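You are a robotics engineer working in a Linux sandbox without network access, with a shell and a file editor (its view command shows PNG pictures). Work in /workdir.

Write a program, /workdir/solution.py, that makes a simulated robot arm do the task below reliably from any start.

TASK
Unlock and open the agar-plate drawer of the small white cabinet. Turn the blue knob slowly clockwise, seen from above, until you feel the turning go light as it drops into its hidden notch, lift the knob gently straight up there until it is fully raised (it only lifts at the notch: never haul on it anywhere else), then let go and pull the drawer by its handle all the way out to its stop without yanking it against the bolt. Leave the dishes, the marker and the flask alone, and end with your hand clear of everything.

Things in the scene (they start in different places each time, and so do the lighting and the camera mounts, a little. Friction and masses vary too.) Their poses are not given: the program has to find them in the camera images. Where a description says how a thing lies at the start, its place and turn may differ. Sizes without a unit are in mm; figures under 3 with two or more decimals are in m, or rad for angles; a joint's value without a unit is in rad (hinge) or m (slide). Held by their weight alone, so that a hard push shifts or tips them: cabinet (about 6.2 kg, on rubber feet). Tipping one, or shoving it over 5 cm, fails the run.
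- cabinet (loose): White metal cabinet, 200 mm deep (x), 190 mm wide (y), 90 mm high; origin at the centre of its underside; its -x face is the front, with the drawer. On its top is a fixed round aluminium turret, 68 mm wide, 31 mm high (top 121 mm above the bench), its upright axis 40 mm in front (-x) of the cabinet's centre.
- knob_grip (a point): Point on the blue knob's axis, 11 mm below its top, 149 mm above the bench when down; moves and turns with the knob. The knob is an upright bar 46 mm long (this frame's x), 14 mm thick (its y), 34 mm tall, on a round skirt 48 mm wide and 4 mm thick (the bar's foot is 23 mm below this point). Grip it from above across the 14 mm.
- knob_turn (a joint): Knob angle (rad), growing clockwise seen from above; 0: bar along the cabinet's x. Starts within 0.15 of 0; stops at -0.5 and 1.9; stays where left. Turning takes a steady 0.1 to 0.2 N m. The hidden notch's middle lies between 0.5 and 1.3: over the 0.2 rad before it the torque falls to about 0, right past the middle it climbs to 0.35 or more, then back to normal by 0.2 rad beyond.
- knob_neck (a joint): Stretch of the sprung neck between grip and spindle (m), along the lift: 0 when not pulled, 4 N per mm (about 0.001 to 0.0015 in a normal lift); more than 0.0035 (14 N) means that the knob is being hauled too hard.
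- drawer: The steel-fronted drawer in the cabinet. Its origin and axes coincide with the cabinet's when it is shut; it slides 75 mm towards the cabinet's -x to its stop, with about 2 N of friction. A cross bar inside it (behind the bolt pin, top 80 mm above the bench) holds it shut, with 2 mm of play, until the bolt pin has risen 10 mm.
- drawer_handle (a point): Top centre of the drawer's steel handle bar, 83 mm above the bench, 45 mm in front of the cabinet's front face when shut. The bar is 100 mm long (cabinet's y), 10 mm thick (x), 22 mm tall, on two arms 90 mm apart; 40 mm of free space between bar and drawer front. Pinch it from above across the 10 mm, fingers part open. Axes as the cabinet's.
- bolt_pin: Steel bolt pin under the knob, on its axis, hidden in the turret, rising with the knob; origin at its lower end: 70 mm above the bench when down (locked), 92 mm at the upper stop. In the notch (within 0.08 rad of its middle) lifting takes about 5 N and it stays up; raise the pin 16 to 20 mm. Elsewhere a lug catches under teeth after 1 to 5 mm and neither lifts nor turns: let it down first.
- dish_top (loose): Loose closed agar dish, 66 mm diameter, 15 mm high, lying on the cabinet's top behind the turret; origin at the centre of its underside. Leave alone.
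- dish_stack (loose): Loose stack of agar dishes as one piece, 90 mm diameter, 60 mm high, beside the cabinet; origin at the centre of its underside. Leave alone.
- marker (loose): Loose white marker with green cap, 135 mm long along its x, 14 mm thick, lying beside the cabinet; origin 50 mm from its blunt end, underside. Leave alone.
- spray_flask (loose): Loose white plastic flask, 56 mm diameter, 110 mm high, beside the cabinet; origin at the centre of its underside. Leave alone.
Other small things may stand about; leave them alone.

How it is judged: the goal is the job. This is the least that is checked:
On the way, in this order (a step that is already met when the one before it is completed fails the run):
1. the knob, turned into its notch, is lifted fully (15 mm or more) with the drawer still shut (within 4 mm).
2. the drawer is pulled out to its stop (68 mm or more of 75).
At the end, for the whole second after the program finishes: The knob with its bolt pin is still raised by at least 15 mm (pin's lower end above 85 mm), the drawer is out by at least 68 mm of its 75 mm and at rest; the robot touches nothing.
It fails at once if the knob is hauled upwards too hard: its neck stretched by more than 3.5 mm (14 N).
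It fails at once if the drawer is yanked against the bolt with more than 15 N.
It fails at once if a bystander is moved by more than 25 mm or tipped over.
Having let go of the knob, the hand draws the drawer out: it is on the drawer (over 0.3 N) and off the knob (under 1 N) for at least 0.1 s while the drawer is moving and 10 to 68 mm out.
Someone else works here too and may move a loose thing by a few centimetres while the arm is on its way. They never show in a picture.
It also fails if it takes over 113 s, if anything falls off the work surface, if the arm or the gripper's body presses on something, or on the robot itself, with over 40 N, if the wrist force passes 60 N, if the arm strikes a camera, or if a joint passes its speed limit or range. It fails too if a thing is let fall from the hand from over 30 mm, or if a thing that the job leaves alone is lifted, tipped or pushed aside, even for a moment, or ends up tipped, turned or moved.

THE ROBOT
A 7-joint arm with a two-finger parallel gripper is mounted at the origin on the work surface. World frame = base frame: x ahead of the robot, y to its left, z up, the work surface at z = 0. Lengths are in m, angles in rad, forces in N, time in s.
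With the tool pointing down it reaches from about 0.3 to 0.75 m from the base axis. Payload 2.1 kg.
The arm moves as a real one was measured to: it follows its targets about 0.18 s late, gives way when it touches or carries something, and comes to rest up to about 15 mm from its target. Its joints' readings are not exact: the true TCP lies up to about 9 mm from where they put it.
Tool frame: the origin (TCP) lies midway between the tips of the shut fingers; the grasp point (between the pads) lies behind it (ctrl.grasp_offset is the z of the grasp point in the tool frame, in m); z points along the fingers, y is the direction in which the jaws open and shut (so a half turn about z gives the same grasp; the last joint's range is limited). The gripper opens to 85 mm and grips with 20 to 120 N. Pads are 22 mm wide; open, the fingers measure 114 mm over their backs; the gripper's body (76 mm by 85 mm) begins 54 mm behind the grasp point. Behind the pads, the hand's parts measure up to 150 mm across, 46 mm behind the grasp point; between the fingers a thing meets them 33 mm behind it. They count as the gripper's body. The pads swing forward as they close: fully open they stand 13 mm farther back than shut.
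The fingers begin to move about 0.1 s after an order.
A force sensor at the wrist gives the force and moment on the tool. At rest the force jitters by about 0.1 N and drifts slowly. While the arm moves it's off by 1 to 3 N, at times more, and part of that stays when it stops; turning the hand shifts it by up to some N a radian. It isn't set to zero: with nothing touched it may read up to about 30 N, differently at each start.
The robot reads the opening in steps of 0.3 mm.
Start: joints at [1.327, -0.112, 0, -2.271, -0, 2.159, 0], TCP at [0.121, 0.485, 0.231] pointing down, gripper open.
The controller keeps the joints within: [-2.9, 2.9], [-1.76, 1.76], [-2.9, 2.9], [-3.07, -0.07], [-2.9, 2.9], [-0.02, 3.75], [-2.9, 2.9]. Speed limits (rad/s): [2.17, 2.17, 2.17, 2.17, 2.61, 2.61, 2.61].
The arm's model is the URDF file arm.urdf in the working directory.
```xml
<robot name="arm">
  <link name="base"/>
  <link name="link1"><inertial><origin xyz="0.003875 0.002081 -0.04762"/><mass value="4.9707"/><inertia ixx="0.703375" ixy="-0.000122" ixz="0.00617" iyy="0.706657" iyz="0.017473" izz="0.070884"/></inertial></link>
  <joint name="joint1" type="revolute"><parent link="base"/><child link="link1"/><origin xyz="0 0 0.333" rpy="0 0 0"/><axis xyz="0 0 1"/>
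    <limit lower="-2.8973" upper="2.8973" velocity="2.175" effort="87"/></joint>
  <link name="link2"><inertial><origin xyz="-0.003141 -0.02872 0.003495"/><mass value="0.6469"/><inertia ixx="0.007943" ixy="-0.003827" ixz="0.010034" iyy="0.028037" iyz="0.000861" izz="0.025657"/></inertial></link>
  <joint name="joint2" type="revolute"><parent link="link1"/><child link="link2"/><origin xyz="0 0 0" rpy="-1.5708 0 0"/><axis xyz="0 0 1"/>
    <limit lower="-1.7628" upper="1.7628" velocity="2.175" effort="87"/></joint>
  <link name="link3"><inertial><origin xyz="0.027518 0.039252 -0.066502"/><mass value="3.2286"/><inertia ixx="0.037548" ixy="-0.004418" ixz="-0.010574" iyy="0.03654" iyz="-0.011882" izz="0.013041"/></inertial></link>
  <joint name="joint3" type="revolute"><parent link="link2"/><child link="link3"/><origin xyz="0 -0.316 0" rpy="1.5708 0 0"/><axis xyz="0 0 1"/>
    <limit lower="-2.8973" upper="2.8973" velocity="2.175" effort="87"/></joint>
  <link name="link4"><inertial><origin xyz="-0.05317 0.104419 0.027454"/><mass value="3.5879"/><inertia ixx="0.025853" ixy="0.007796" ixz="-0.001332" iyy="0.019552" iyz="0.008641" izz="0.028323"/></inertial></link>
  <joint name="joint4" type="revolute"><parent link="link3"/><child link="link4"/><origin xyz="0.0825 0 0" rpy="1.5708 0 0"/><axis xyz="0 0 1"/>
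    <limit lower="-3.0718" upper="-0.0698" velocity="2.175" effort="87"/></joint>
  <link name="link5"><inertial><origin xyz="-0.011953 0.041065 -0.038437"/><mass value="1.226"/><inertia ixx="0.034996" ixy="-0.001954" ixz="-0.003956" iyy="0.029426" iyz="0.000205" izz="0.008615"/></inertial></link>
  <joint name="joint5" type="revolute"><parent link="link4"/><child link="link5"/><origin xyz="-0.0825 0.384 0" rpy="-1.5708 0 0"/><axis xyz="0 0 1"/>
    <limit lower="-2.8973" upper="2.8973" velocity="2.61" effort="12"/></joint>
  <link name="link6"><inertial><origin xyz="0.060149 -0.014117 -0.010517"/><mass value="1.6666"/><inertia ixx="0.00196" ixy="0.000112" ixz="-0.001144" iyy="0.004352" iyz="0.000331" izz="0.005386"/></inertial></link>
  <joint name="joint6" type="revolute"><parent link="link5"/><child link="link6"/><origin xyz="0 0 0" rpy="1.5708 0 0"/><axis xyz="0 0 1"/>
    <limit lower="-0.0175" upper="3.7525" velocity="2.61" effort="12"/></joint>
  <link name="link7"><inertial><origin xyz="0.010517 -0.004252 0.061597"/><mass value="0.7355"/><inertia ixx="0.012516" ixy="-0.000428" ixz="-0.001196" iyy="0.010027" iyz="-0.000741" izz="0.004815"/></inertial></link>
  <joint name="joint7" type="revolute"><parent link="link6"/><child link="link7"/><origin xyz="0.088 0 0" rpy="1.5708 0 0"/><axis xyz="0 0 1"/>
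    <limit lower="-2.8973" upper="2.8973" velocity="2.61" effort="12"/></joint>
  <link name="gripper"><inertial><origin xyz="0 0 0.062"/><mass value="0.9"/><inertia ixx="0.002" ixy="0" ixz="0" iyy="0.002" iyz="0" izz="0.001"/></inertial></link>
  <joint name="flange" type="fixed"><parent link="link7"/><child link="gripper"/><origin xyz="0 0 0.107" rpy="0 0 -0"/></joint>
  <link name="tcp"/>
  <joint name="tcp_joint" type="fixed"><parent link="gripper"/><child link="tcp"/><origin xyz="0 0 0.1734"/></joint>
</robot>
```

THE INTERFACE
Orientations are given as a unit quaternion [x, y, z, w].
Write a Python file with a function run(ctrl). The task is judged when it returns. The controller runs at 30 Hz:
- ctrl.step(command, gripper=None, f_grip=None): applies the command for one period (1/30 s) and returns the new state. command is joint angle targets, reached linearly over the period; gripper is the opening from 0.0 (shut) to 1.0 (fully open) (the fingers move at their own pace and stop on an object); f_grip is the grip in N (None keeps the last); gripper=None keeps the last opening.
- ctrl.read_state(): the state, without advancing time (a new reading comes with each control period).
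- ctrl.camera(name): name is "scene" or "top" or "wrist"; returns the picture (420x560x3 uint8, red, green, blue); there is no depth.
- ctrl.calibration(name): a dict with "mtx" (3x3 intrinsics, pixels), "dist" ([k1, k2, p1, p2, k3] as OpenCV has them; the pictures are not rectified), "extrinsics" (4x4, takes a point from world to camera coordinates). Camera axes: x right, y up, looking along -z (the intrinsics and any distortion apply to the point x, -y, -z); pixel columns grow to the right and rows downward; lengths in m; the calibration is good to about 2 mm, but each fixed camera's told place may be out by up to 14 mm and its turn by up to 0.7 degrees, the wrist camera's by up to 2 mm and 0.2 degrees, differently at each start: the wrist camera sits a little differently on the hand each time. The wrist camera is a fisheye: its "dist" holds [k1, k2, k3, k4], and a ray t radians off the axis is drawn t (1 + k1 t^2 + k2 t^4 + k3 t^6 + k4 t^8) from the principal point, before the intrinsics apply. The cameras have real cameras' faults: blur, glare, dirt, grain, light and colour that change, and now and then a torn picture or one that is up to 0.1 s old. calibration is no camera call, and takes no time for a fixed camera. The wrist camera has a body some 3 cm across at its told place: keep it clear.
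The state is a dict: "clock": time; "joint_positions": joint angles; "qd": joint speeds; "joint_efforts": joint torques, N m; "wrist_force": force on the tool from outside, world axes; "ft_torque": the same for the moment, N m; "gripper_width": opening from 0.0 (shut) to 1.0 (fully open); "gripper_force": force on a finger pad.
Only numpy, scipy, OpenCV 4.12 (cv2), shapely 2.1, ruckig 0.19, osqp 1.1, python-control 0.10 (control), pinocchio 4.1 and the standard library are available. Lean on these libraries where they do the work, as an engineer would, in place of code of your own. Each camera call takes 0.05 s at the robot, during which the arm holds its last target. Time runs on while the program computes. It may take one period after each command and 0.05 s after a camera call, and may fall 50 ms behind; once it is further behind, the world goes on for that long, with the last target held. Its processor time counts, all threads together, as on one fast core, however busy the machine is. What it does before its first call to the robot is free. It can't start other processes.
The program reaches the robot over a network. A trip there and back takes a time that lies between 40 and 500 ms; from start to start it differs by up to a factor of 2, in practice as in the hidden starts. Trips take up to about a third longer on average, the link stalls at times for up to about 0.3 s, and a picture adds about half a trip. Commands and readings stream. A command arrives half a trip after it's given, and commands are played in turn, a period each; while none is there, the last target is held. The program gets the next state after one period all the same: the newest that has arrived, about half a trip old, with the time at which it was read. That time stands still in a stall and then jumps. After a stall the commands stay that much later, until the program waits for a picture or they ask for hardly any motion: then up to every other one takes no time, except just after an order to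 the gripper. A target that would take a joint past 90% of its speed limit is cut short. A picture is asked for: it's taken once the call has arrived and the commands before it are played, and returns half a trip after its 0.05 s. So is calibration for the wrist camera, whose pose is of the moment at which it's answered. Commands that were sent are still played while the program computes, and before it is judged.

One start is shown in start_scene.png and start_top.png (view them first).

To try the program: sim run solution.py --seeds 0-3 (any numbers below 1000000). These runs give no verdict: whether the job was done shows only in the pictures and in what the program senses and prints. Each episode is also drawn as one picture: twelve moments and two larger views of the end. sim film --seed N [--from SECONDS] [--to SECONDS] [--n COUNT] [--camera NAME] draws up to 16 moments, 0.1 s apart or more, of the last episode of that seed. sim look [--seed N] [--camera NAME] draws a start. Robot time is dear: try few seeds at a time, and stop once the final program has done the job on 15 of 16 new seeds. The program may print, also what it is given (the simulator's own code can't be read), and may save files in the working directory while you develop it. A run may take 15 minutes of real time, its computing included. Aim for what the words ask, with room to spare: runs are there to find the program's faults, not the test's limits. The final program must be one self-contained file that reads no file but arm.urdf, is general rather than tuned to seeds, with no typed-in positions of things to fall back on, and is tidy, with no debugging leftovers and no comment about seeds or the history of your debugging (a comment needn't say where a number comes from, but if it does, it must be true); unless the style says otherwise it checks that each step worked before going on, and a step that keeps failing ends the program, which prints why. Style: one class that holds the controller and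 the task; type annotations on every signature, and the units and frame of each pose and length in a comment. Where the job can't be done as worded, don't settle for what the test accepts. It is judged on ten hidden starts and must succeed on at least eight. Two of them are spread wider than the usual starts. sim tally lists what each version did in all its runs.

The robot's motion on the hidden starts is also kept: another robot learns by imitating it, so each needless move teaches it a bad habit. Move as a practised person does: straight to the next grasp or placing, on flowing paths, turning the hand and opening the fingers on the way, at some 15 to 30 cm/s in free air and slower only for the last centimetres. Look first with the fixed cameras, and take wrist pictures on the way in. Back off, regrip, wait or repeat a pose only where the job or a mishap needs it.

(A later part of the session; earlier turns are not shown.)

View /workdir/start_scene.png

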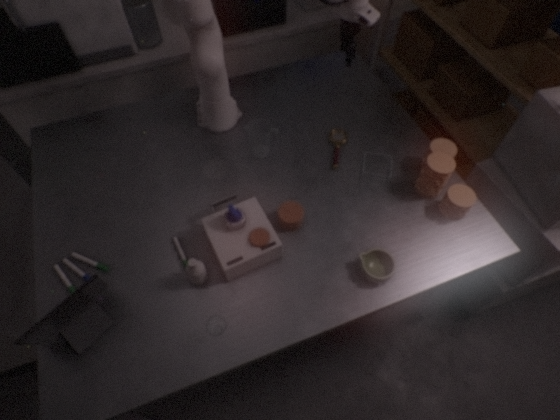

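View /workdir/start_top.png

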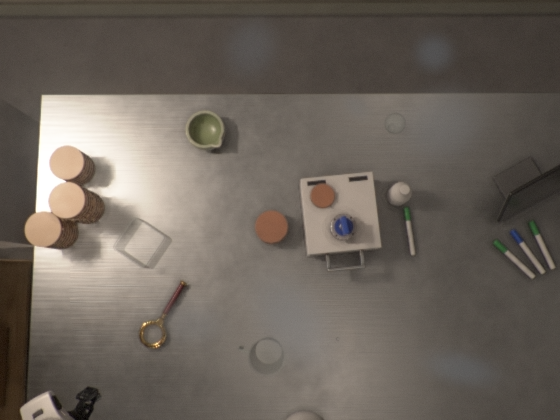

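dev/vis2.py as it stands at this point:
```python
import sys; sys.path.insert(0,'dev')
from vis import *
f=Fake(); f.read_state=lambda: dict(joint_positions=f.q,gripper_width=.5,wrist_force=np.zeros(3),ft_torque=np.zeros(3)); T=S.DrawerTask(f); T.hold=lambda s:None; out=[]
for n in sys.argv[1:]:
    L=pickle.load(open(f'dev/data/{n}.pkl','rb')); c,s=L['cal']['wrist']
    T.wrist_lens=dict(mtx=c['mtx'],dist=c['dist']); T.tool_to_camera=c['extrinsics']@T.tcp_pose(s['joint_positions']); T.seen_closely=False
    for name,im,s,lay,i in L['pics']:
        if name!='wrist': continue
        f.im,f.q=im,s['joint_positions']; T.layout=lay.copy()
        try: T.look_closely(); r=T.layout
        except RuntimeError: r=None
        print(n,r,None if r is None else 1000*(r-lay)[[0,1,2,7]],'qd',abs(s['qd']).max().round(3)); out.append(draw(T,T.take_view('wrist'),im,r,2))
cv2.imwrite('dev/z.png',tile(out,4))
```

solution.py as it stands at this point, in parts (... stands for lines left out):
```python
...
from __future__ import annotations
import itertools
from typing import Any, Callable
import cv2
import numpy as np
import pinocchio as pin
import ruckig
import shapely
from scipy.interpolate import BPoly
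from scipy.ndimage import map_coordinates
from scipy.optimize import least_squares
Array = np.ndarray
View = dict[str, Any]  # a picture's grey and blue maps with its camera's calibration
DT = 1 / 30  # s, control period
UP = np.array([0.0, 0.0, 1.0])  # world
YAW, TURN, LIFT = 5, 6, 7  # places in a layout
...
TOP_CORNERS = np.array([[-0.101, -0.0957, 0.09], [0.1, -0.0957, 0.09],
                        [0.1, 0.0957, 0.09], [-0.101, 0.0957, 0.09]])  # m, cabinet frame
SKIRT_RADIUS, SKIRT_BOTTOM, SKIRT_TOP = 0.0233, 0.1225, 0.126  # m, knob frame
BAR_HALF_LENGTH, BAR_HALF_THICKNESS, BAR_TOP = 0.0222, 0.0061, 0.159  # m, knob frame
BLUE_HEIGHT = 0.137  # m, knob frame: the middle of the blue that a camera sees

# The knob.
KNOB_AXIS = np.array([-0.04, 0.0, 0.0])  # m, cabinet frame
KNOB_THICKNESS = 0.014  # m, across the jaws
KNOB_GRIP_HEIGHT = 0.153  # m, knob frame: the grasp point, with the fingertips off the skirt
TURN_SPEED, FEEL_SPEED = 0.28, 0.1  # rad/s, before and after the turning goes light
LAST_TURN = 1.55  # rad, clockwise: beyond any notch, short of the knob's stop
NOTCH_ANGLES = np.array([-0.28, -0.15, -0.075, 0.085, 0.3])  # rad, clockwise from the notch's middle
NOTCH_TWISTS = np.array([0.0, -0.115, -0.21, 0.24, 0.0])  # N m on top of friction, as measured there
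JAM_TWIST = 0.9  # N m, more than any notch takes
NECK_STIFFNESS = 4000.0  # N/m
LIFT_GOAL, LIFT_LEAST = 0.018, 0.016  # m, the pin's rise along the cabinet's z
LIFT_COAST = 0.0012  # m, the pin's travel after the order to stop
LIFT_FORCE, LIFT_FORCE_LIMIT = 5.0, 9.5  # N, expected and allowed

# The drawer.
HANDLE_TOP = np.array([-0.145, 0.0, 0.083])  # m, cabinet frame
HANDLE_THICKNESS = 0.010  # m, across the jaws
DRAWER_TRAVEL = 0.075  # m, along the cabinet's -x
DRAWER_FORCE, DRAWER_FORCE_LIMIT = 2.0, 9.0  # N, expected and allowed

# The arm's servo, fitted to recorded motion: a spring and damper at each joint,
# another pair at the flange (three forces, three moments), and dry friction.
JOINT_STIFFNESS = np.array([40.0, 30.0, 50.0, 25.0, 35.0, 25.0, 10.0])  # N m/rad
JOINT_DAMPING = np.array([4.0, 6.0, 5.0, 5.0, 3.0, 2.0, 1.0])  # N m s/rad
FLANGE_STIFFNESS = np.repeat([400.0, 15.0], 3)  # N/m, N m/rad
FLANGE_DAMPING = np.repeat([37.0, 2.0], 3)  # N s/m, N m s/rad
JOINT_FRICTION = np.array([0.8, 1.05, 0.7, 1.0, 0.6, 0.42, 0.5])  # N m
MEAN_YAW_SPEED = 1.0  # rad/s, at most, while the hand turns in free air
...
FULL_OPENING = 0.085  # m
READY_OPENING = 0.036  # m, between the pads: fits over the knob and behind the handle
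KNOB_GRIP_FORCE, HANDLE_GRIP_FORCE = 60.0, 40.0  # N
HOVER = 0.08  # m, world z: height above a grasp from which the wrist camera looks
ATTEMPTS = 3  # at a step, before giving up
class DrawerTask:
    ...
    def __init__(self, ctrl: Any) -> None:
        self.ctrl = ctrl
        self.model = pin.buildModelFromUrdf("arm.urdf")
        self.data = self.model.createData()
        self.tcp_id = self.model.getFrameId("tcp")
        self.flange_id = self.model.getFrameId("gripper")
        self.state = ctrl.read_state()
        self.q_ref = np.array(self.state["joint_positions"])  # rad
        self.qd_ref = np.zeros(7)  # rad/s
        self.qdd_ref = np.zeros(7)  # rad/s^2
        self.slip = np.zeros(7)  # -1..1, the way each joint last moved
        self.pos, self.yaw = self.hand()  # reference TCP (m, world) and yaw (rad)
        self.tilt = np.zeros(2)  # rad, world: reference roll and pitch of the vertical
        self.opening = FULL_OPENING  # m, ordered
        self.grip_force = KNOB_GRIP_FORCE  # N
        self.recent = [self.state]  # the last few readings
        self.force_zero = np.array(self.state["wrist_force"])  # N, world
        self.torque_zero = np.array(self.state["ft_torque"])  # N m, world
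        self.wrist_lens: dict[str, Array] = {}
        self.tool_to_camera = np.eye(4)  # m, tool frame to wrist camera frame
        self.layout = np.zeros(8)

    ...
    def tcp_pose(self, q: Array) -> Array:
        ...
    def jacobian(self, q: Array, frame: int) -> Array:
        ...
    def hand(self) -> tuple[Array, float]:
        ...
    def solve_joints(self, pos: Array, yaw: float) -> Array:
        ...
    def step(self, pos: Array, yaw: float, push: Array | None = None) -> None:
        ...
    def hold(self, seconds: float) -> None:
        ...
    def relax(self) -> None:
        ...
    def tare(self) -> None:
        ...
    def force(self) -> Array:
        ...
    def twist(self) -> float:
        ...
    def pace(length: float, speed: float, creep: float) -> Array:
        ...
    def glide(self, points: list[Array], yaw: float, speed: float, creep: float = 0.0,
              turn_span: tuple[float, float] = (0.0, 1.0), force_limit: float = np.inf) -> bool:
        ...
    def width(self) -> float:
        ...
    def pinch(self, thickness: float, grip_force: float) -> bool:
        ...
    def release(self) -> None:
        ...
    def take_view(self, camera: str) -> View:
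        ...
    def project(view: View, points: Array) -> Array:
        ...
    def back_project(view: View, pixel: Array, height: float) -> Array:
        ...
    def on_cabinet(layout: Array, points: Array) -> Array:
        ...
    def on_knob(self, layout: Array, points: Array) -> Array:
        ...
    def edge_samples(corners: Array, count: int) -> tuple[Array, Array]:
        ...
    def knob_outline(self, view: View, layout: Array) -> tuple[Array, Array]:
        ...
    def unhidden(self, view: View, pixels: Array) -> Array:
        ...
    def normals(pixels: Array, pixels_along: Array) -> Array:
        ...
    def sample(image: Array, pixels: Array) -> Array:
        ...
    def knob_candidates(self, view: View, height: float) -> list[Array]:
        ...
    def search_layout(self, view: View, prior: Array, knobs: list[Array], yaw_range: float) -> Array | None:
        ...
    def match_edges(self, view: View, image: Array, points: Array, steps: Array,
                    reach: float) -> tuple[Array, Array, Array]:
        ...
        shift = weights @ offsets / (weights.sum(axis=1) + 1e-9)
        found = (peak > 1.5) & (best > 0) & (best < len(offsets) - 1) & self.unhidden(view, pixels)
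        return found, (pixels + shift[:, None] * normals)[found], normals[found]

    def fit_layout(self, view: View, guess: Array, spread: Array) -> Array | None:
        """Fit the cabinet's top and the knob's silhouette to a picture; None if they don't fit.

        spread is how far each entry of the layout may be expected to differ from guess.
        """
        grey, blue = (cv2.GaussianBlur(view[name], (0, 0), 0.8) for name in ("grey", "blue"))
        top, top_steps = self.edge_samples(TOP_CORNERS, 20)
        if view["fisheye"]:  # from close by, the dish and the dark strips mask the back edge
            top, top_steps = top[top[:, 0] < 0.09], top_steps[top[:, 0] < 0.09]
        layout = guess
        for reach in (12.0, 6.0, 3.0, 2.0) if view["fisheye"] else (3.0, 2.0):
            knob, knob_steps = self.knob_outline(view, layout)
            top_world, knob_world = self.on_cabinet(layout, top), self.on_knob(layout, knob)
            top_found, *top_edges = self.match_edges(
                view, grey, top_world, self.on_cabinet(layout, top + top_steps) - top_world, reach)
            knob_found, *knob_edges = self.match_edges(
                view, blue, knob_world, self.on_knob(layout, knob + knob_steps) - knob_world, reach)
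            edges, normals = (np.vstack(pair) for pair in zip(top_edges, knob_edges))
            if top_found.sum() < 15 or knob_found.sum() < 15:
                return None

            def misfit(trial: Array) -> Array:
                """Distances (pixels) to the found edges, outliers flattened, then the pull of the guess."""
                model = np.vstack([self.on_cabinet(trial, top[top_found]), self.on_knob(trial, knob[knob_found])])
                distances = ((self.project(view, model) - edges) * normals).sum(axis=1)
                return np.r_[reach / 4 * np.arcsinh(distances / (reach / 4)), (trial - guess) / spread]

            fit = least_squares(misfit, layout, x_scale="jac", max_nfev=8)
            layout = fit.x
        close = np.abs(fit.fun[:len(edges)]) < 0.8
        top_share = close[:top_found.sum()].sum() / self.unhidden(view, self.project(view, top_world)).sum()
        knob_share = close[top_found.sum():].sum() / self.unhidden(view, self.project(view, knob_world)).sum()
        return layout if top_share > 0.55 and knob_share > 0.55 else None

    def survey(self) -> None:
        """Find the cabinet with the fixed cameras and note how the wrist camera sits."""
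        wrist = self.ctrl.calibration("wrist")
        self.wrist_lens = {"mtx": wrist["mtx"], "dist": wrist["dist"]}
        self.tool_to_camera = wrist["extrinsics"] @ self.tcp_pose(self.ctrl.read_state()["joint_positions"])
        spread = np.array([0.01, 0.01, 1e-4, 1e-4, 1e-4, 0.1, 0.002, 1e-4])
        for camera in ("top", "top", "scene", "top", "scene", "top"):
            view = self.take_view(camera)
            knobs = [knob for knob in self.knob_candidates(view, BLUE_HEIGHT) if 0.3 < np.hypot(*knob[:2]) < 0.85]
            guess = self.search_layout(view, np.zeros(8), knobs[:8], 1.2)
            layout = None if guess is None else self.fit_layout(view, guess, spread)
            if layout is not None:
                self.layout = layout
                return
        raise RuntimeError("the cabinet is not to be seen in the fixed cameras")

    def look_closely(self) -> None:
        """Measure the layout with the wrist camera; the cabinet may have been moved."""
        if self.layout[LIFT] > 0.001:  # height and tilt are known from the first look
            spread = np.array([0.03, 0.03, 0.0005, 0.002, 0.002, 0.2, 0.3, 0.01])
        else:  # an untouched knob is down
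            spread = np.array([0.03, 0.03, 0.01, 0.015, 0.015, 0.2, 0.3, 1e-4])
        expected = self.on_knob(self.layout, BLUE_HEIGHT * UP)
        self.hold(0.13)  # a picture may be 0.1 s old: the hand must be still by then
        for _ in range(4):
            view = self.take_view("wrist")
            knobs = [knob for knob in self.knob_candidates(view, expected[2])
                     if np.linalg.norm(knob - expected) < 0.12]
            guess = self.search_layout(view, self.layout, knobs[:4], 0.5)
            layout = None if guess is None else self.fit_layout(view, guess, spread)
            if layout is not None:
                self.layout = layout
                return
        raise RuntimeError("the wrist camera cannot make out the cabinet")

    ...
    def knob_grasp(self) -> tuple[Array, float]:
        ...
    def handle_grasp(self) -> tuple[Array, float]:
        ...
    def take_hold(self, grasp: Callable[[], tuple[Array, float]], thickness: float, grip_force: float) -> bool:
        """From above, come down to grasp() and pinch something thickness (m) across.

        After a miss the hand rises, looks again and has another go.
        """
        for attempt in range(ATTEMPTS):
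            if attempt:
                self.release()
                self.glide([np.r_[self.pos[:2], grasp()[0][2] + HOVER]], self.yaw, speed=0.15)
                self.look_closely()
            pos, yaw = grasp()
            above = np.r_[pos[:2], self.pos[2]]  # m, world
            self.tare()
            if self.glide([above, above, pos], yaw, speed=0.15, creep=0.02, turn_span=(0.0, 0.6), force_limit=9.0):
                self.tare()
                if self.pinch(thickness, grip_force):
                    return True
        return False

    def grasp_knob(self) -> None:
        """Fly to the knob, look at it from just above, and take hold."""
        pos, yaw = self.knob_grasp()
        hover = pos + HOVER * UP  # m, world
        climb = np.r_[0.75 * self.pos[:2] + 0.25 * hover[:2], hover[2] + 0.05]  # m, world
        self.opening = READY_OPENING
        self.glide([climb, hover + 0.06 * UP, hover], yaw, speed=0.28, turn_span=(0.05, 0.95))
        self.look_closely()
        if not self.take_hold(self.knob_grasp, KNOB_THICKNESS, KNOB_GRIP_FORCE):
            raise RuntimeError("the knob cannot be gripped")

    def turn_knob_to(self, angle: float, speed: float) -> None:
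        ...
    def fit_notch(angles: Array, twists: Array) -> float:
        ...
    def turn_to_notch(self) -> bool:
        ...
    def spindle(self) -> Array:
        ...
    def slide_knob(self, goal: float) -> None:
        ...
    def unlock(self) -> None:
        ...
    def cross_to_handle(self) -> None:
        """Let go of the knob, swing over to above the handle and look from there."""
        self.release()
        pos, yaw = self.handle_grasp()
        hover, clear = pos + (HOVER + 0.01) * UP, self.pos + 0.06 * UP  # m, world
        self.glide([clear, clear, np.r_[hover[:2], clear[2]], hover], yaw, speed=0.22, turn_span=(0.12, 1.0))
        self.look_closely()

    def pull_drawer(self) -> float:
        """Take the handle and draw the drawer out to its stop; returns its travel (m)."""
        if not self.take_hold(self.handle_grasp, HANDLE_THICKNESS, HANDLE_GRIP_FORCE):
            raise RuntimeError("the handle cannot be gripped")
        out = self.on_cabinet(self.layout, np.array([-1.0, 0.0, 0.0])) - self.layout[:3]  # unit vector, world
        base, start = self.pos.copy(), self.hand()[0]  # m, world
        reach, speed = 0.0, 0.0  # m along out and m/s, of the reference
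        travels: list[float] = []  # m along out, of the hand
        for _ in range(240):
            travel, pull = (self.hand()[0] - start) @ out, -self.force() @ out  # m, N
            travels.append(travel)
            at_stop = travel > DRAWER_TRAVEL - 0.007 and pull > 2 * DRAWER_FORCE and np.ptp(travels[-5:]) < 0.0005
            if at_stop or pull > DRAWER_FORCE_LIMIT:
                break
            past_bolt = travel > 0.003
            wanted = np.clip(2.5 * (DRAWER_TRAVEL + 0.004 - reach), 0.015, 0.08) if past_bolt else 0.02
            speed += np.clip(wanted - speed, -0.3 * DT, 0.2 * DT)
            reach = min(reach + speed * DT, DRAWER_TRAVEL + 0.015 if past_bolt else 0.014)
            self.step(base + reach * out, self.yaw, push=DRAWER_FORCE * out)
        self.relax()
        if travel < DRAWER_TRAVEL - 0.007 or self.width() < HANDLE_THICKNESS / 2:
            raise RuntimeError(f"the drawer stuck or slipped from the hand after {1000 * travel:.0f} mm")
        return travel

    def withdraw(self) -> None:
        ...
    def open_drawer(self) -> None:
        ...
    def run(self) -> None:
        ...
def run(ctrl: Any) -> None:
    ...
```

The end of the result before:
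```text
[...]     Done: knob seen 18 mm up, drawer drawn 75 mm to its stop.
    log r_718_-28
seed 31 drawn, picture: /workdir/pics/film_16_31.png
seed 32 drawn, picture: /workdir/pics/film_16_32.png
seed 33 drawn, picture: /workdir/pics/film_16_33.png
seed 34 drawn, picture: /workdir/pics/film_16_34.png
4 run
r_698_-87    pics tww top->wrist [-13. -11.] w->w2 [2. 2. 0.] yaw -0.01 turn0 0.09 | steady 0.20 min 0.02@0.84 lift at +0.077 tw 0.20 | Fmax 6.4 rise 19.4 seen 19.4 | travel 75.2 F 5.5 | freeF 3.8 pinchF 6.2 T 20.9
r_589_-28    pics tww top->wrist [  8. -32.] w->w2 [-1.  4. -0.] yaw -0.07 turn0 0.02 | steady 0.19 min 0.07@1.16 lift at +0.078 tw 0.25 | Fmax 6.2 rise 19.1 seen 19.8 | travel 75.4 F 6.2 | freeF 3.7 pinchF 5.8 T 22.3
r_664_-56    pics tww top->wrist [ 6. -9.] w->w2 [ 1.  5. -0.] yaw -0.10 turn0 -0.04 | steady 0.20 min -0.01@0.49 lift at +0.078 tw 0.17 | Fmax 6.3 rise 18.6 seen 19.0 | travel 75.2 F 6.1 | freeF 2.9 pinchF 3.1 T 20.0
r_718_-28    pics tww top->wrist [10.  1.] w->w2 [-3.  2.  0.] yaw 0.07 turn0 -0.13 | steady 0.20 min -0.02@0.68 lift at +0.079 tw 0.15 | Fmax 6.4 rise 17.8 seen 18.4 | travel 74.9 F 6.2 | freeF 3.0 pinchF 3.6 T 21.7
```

```bash
cd /workdir; python - <<'E'
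s=open('solution.py').read()
def rep(a,b):
    global s
    assert s.count(a)==1,a
    s=s.replace(a,b)
a=s.index("            at_stop = travel"); b=s.index("            reach = min(reach + speed * DT")
s=s[:a]+'''            pressed = reach > DRAWER_TRAVEL + 0.003 and pull > 2 * DRAWER_FORCE
            if pressed and travel > DRAWER_TRAVEL - 0.007 and np.ptp(travels[-5:]) < 0.0005:
                break
            past_bolt = travel > 0.004
            wanted = np.clip(2.5 * (DRAWER_TRAVEL + 0.004 - reach), 0.015, 0.08) if past_bolt else 0.025
            speed = 0.0 if pull > DRAWER_FORCE_LIMIT else speed + np.clip(wanted - speed, -0.3 * DT, 0.2 * DT)
'''+s[b:]
rep("        for _ in range(240):\n            travel","        for _ in range(180):\n            travel")
rep('''        self.hold(0.13)  # a picture may be 0.1 s old: the hand must be still by then
        for _ in range(4):
            view =''','''        for attempt in range(6):
            if attempt in (2, 4):  # from higher up the knob is clear of the fingers or of dirt on the lens
                self.glide([self.pos + 0.035 * UP], self.yaw, speed=0.15)
            self.hold(0.13)  # a picture may be 0.1 s old: the hand must be still by then
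            view =''')
rep('''        self.pos, self.yaw = self.hand()  # reference TCP (m, world) and yaw (rad)''','''        self.pos, self.yaw = self.hand()  # reference TCP (m, world) and yaw (rad, world)''')
rep("        self.layout = np.zeros(8)\n","        self.layout = np.zeros(8)  # the latest estimate; see the top of the file\n")
rep("            pos, yaw = grasp()\n","            pos, yaw = grasp()  # m and rad, world\n")
rep("        pos, yaw = self.knob_grasp()\n","        pos, yaw = self.knob_grasp()  # m and rad, world\n")
rep("        pos, yaw = self.handle_grasp()\n","        pos, yaw = self.handle_grasp()  # m and rad, world\n")
rep("BLUE_HEIGHT * UP)\n","BLUE_HEIGHT * UP)  # m, world\n")
rep("# The arm's servo, fitted to recorded motion: a spring and damper at each joint,\n# another pair","# The arm's servo, estimated from recorded motion: a spring and damper at each joint,\n# another pair")
rep('''        spread is how far each entry of the layout may be expected to differ from guess.''','''        spread (m and rad, as in a layout) is how far each entry may be from guess.''')
open('solution.py','w').write(s)
E
cat solution.py dev/wrap_tail.py > dev/off.py; cat >> dev/off.py <<'E'
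def _run(self):
    np.set_printoptions(precision=4,suppress=True)
    self.survey(); top=self.layout.copy(); self.opening=READY_OPENING
    for d in ([-.045,.035],[-.06,0],[-.04,-.04],[0,-.06],[.055,0],[0,0]):
        self.layout=top+np.r_[d,0,0,0,.15,0,0]; pos,yaw=self.knob_grasp()
        self.glide([pos+(HOVER+.03)*UP,pos+HOVER*UP],yaw,speed=.28); n=len(self.ctrl.L['pics'])
        try: self.look_closely(); print(d,len(self.ctrl.L['pics'])-n,self.on_knob(self.layout,.15*UP),self.layout[3:])
        except RuntimeError as e: print(d,e)
DrawerTask.run=_run
E
sim run dev/off.py --seeds 12 | tee /tmp/o; python dev/vis2.py $(grep -o ' r_[-0-9_]*' /tmp/o) >/dev/null
```

View /workdir/dev/z.png

```text
seed 12: ran (12.04 s)
  peaks (forces smoothed over 0.04 s; joint_speed as a share of its limit): {'wrist_N': 2.55, 'joint_speed': 0.29}
  printed:
    [-0.045, 0.035] 1 [0.617  0.0474 0.1575] [-0.0152 -0.0099 -0.1256  0.5451 -0.    ]
    [-0.06, 0] 1 [0.6166 0.0482 0.1575] [-0.0162 -0.0059 -0.1223  0.0738 -0.    ]
    [-0.04, -0.04] 1 [0.6154 0.0478 0.1568] [-0.0166 -0.0138 -0.1227  0.2704 -0.    ]
    [0, -0.06] 1 [0.6147 0.0472 0.1561] [-0.0178 -0.0164 -0.1239  0.0448 -0.    ]
    [0.055, 0] 1 [0.6152 0.0466 0.1568] [-0.015  -0.0186 -0.1269  0.0456  0.    ]
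    [0, 0] 1 [0.6156 0.0471 0.1569] [-0.0122 -0.0211 -0.1251  0.0557 -0.    ]
    log r_658_39
seed 12 drawn, picture: /workdir/pics/film_17_12.png
1 run
```

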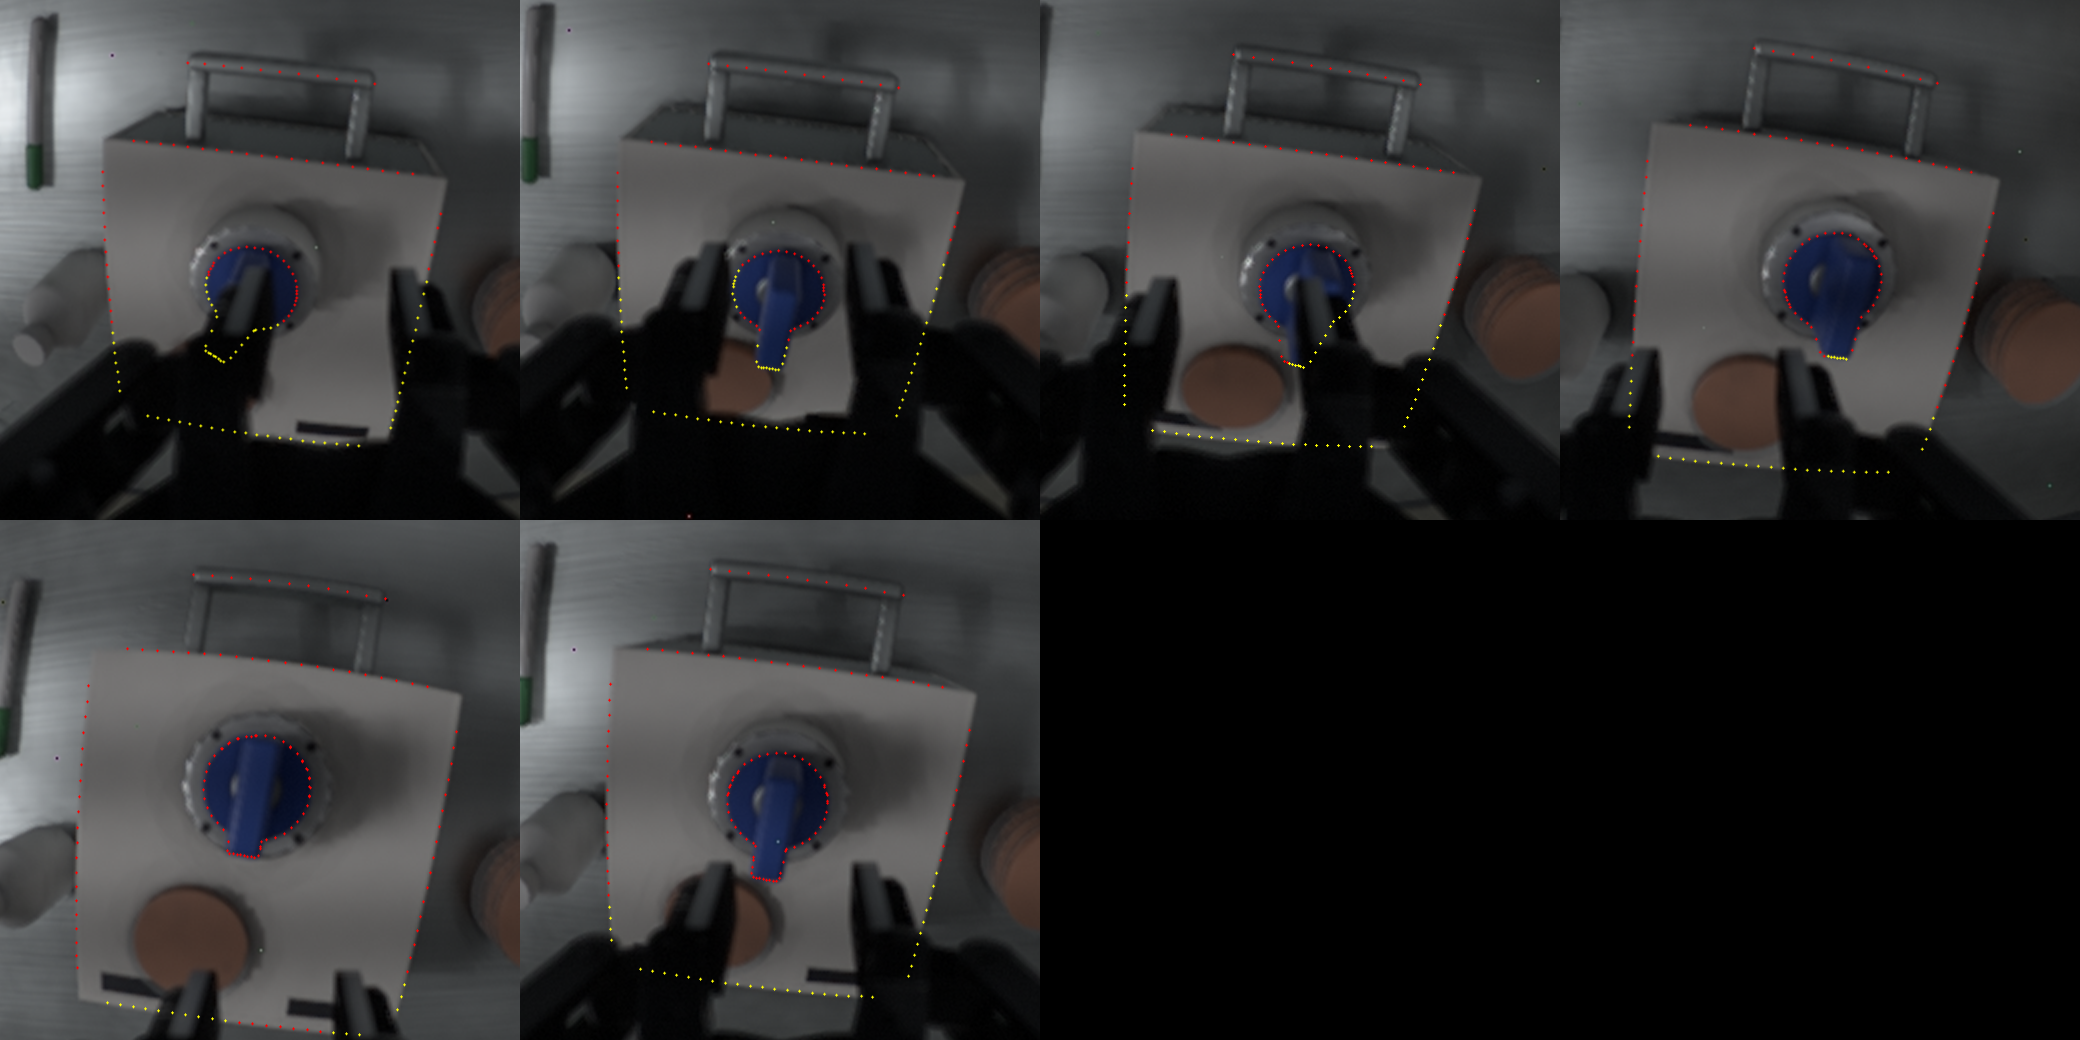

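```bash
cd /workdir; python - <<'E'
s=open('solution.py').read()
def rep(a,b):
    global s
    assert s.count(a)==1,a
    s=s.replace(a,b)
rep('''            if layout is not None:
                self.layout = layout
                return
        raise RuntimeError("the wrist''','''            if layout is not None:
                if abs(self.layout[TURN]) <= FIRST_TURN:  # a finger may hide the end of the unturned bar
                    layout[TURN] = np.clip(layout[TURN], -FIRST_TURN, FIRST_TURN)
                self.layout = layout
                return
        raise RuntimeError("the wrist''')
rep("LAST_TURN = 1.55","FIRST_TURN = 0.15  # rad, either way: the most that the knob is turned at the start\nLAST_TURN = 1.55")
rep("[0.01, 0.01, 1e-4, 1e-4, 1e-4, 0.1, 0.002, 1e-4])","[0.01, 0.01, 1e-4, 1e-4, 1e-4, 0.1, 0.002, 1e-4])  # as a layout")
open('solution.py','w').write(s)
E
awk 'length>120' solution.py; sim run solution.py --seeds 101-108 | sed 's/(forces.*limit)//' | grep -v printed
```

```text
seed 101: ran (22.94 s, 0.05 s of it while the program computed)
  peaks : {'wrist_N': 6.33, 'joint_speed': 0.57}
    Done: knob seen 20 mm up, drawer drawn 75 mm to its stop.
seed 102: ran (21.96 s)
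  peaks : {'wrist_N': 6.52, 'joint_speed': 0.58}
    Done: knob seen 18 mm up, drawer drawn 75 mm to its stop.
seed 103: ran (23.44 s)
  peaks : {'wrist_N': 8.31, 'joint_speed': 0.54}
    Done: knob seen 20 mm up, drawer drawn 75 mm to its stop.
seed 104: ran (21.85 s)
  peaks : {'wrist_N': 6.12, 'joint_speed': 0.6}
    Done: knob seen 18 mm up, drawer drawn 75 mm to its stop.
seed 105: ran (23.43 s)
  peaks : {'wrist_N': 8.16, 'joint_speed': 0.54}
    Done: knob seen 21 mm up, drawer drawn 76 mm to its stop.
seed 106: ran (22.58 s)
  peaks : {'wrist_N': 7.41, 'joint_speed': 0.56}
    Done: knob seen 18 mm up, drawer drawn 75 mm to its stop.
seed 107: ran (24.48 s)
  peaks : {'wrist_N': 7.37, 'joint_speed': 0.43}
    Done: knob seen 19 mm up, drawer drawn 75 mm to its stop.
seed 108: ran (23.35 s, 0.05 s of it while the program computed)
  peaks : {'wrist_N': 6.74, 'joint_speed': 0.51}
    Done: knob seen 19 mm up, drawer drawn 75 mm to its stop.
seed 101 drawn, picture: /workdir/pics/film_25_101.png
seed 102 drawn, picture: /workdir/pics/film_25_102.png
seed 103 drawn, picture: /workdir/pics/film_25_103.png
seed 104 drawn, picture: /workdir/pics/film_25_104.png
seed 105 drawn, picture: /workdir/pics/film_25_105.png
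seed 106 drawn, picture: /workdir/pics/film_25_106.png
seed 107 drawn, picture: /workdir/pics/film_25_107.png
seed 108 drawn, picture: /workdir/pics/film_25_108.png
8 run
```

```bash
cd /workdir; sim run solution.py --seeds 109-116 | sed 's/(forces.*limit)//' | grep -v -e printed -e 'drawn, pic'
python - <<'E'
import cv2,glob,numpy as np,subprocess
out=[]
for s in range(101,117):
    p=subprocess.check_output(['sim','look','--seed',str(s),'--camera','top'],text=True).split()[-1]
    a=cv2.imread(p); f=cv2.imread(glob.glob(f'pics/film_*_{s}.png')[0]); b=cv2.resize(f[675:,600:],(560,420))
    t=np.hstack([a[90:390,150:450],b[90:390,150:450]]); cv2.putText(t,str(s),(5,18),0,.6,(0,255,255),2); out.append(t)
cv2.imwrite('dev/m.png',np.vstack([np.hstack(out[i:i+4]) for i in range(0,16,4)]))
E
```

View /workdir/dev/m.png

```text
seed 109: ran (22.04 s)
  peaks : {'wrist_N': 9.0, 'joint_speed': 0.6}
    Done: knob seen 20 mm up, drawer drawn 75 mm to its stop.
seed 110: ran (23.96 s)
  peaks : {'wrist_N': 7.19, 'joint_speed': 0.43}
    Done: knob seen 19 mm up, drawer drawn 75 mm to its stop.
seed 111: ran (22.96 s)
  peaks : {'wrist_N': 7.7, 'joint_speed': 0.5}
    Done: knob seen 19 mm up, drawer drawn 75 mm to its stop.
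seed 112: ran (22.88 s)
  peaks : {'wrist_N': 9.1, 'joint_speed': 0.64}
    Done: knob seen 18 mm up, drawer drawn 76 mm to its stop.
seed 113: ran (21.11 s)
  peaks : {'wrist_N': 6.62, 'joint_speed': 0.54}
    Done: knob seen 18 mm up, drawer drawn 75 mm to its stop.
seed 114: ran (23.8 s)
  peaks : {'wrist_N': 6.88, 'joint_speed': 0.43}
    Done: knob seen 18 mm up, drawer drawn 75 mm to its stop.
seed 115: ran (22.84 s, 0.05 s of it while the program computed)
  peaks : {'wrist_N': 7.23, 'joint_speed': 0.53}
    Done: knob seen 19 mm up, drawer drawn 75 mm to its stop.
seed 116: ran (22.49 s, 0.05 s of it while the program computed)
  peaks : {'wrist_N': 6.41, 'joint_speed': 0.44}
    Done: knob seen 20 mm up, drawer drawn 74 mm to its stop.
8 run
```

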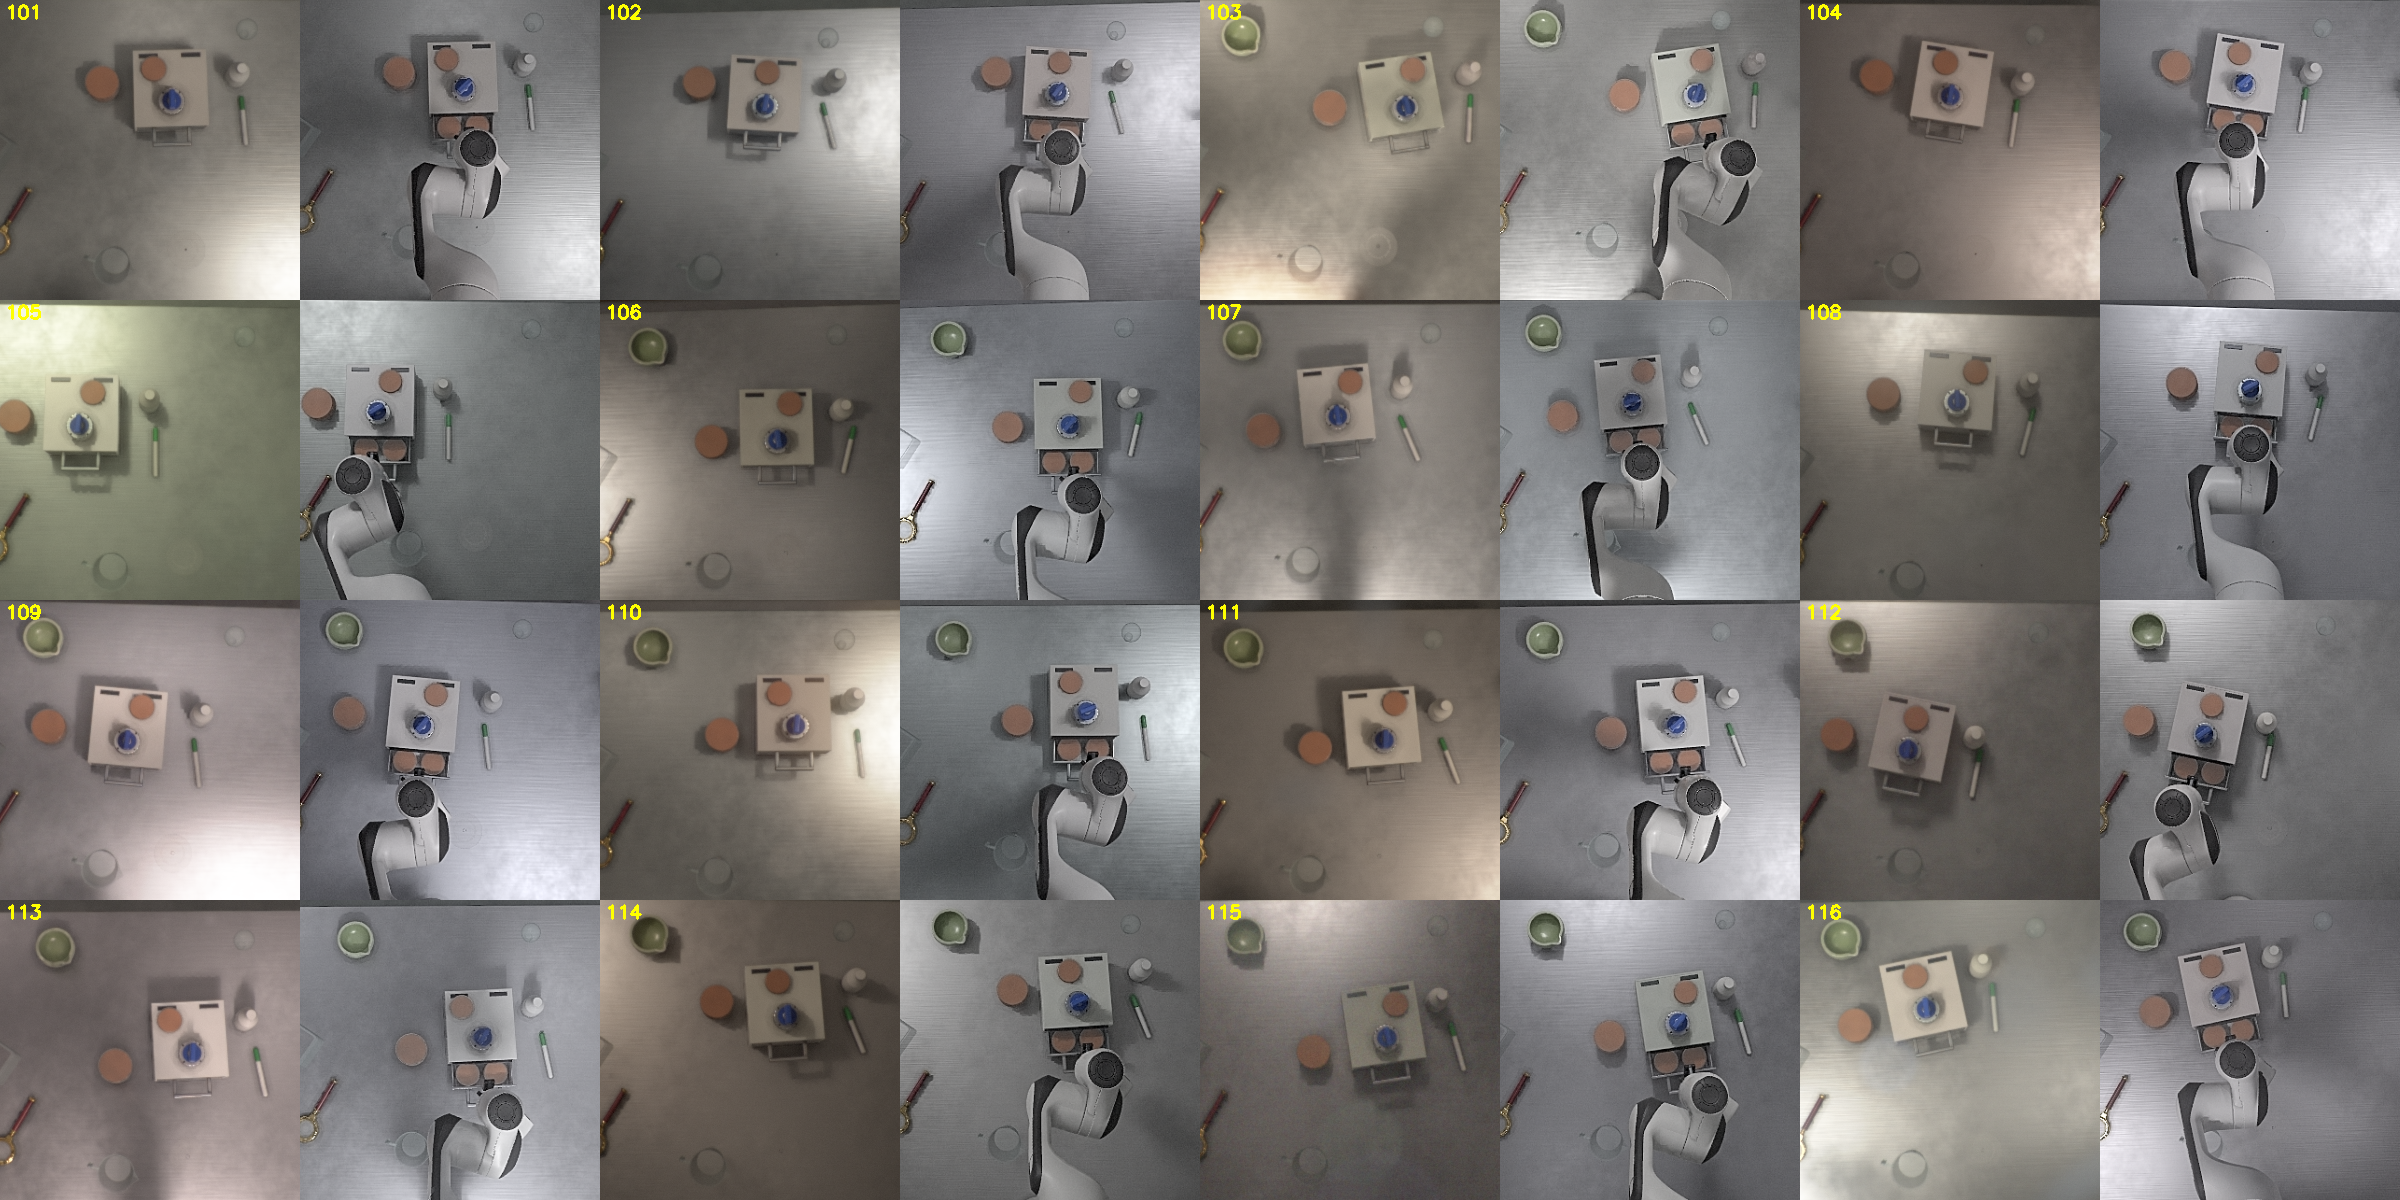

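```bash
cd /workdir; p=$(sim film --seed 112 --from 12 --n 16 --camera wrist | grep -o '/workdir.*png'); cp $p dev/z.png; sim tally | tail -25; grep -n -i -E "seed|dbg|debug|print\(" solution.py; grep -c "^class " solution.py
```

View /workdir/dev/z.png

```text
version 1, dev/probe.py: 1 runs, on seeds 0; peak wrist force 0 N, highest fall 0 mm, largest shift of a thing to be left alone 0 mm
version 2, dev/probe2.py: 2 runs, on seeds 0,11; peak wrist force 1 N, highest fall 0 mm, largest shift of a thing to be left alone 0 mm
version 3, dev/wrapped.py: 1 runs, on seeds 0; peak wrist force 10 N, highest fall 0 mm, largest shift of a thing to be left alone 0 mm
version 4, dev/sweep.py: 1 runs, on seeds 11; peak wrist force 8 N, highest fall 0 mm, largest shift of a thing to be left alone 0 mm
version 5, dev/wrapped.py: 2 runs, on seeds 11,21; peak wrist force 7 N, highest fall 0 mm, largest shift of a thing to be left alone 0 mm
version 6, dev/wrapped.py: 4 runs, on seeds 13-14,21,23; peak wrist force 8 N, highest fall 0 mm, largest shift of a thing to be left alone 0 mm
version 7, dev/fault.py: 1 runs, on seeds 14; peak wrist force 16 N, highest fall 0 mm, largest shift of a thing to be left alone 0 mm
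version 8, dev/wrapped.py: 4 runs, on seeds 31-34; peak wrist force 8 N, highest fall 0 mm, largest shift of a thing to be left alone 0 mm
version 9, dev/off.py: 1 runs, on seeds 12; peak wrist force 2 N, highest fall 0 mm, largest shift of a thing to be left alone 0 mm
version 10, solution.py as it stands: 16 runs, on seeds 101-116; peak wrist force 9 N, highest fall 0 mm, largest shift of a thing to be left alone 0 mm
652:                print(f"Done: knob seen {1000 * self.layout[LIFT]:.0f} mm up, "
662:            print(f"Stopped: {reason}.")
1
```

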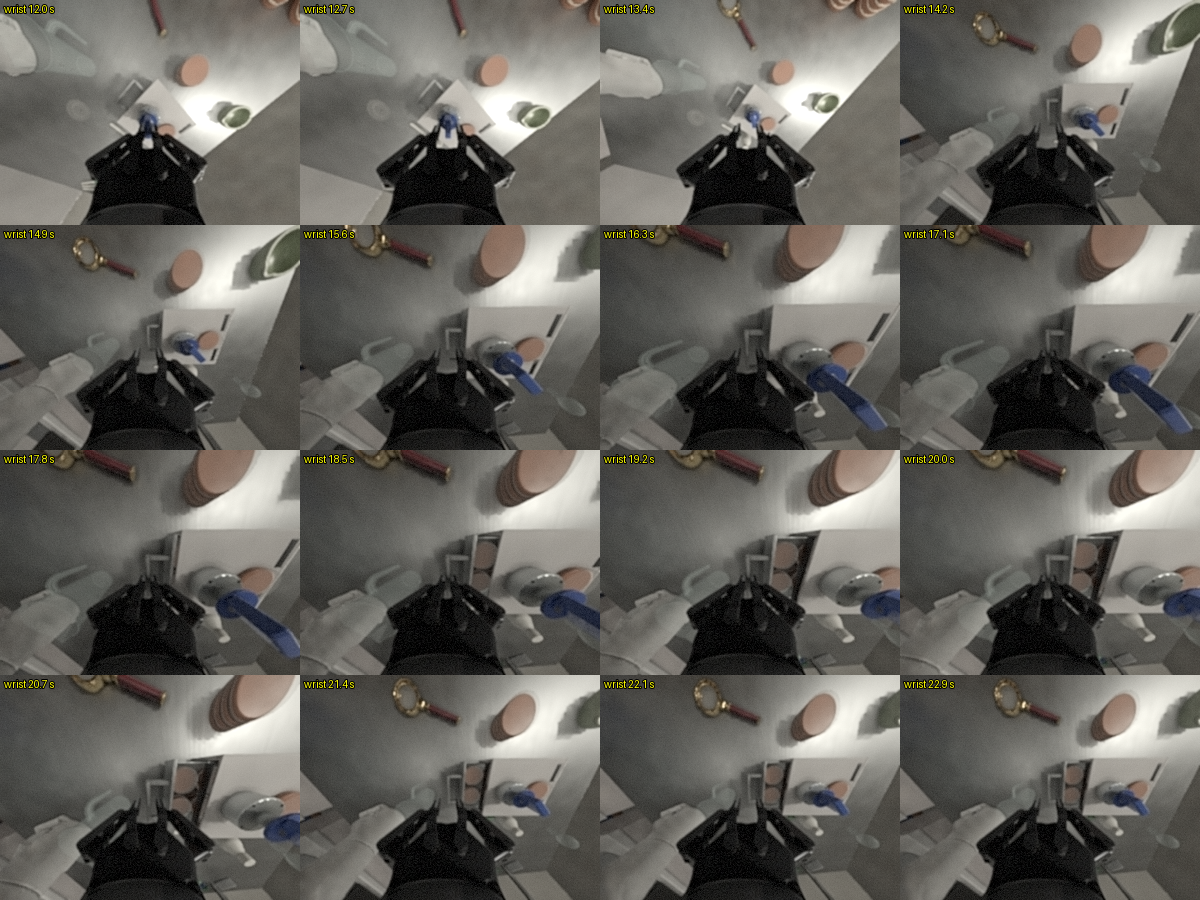

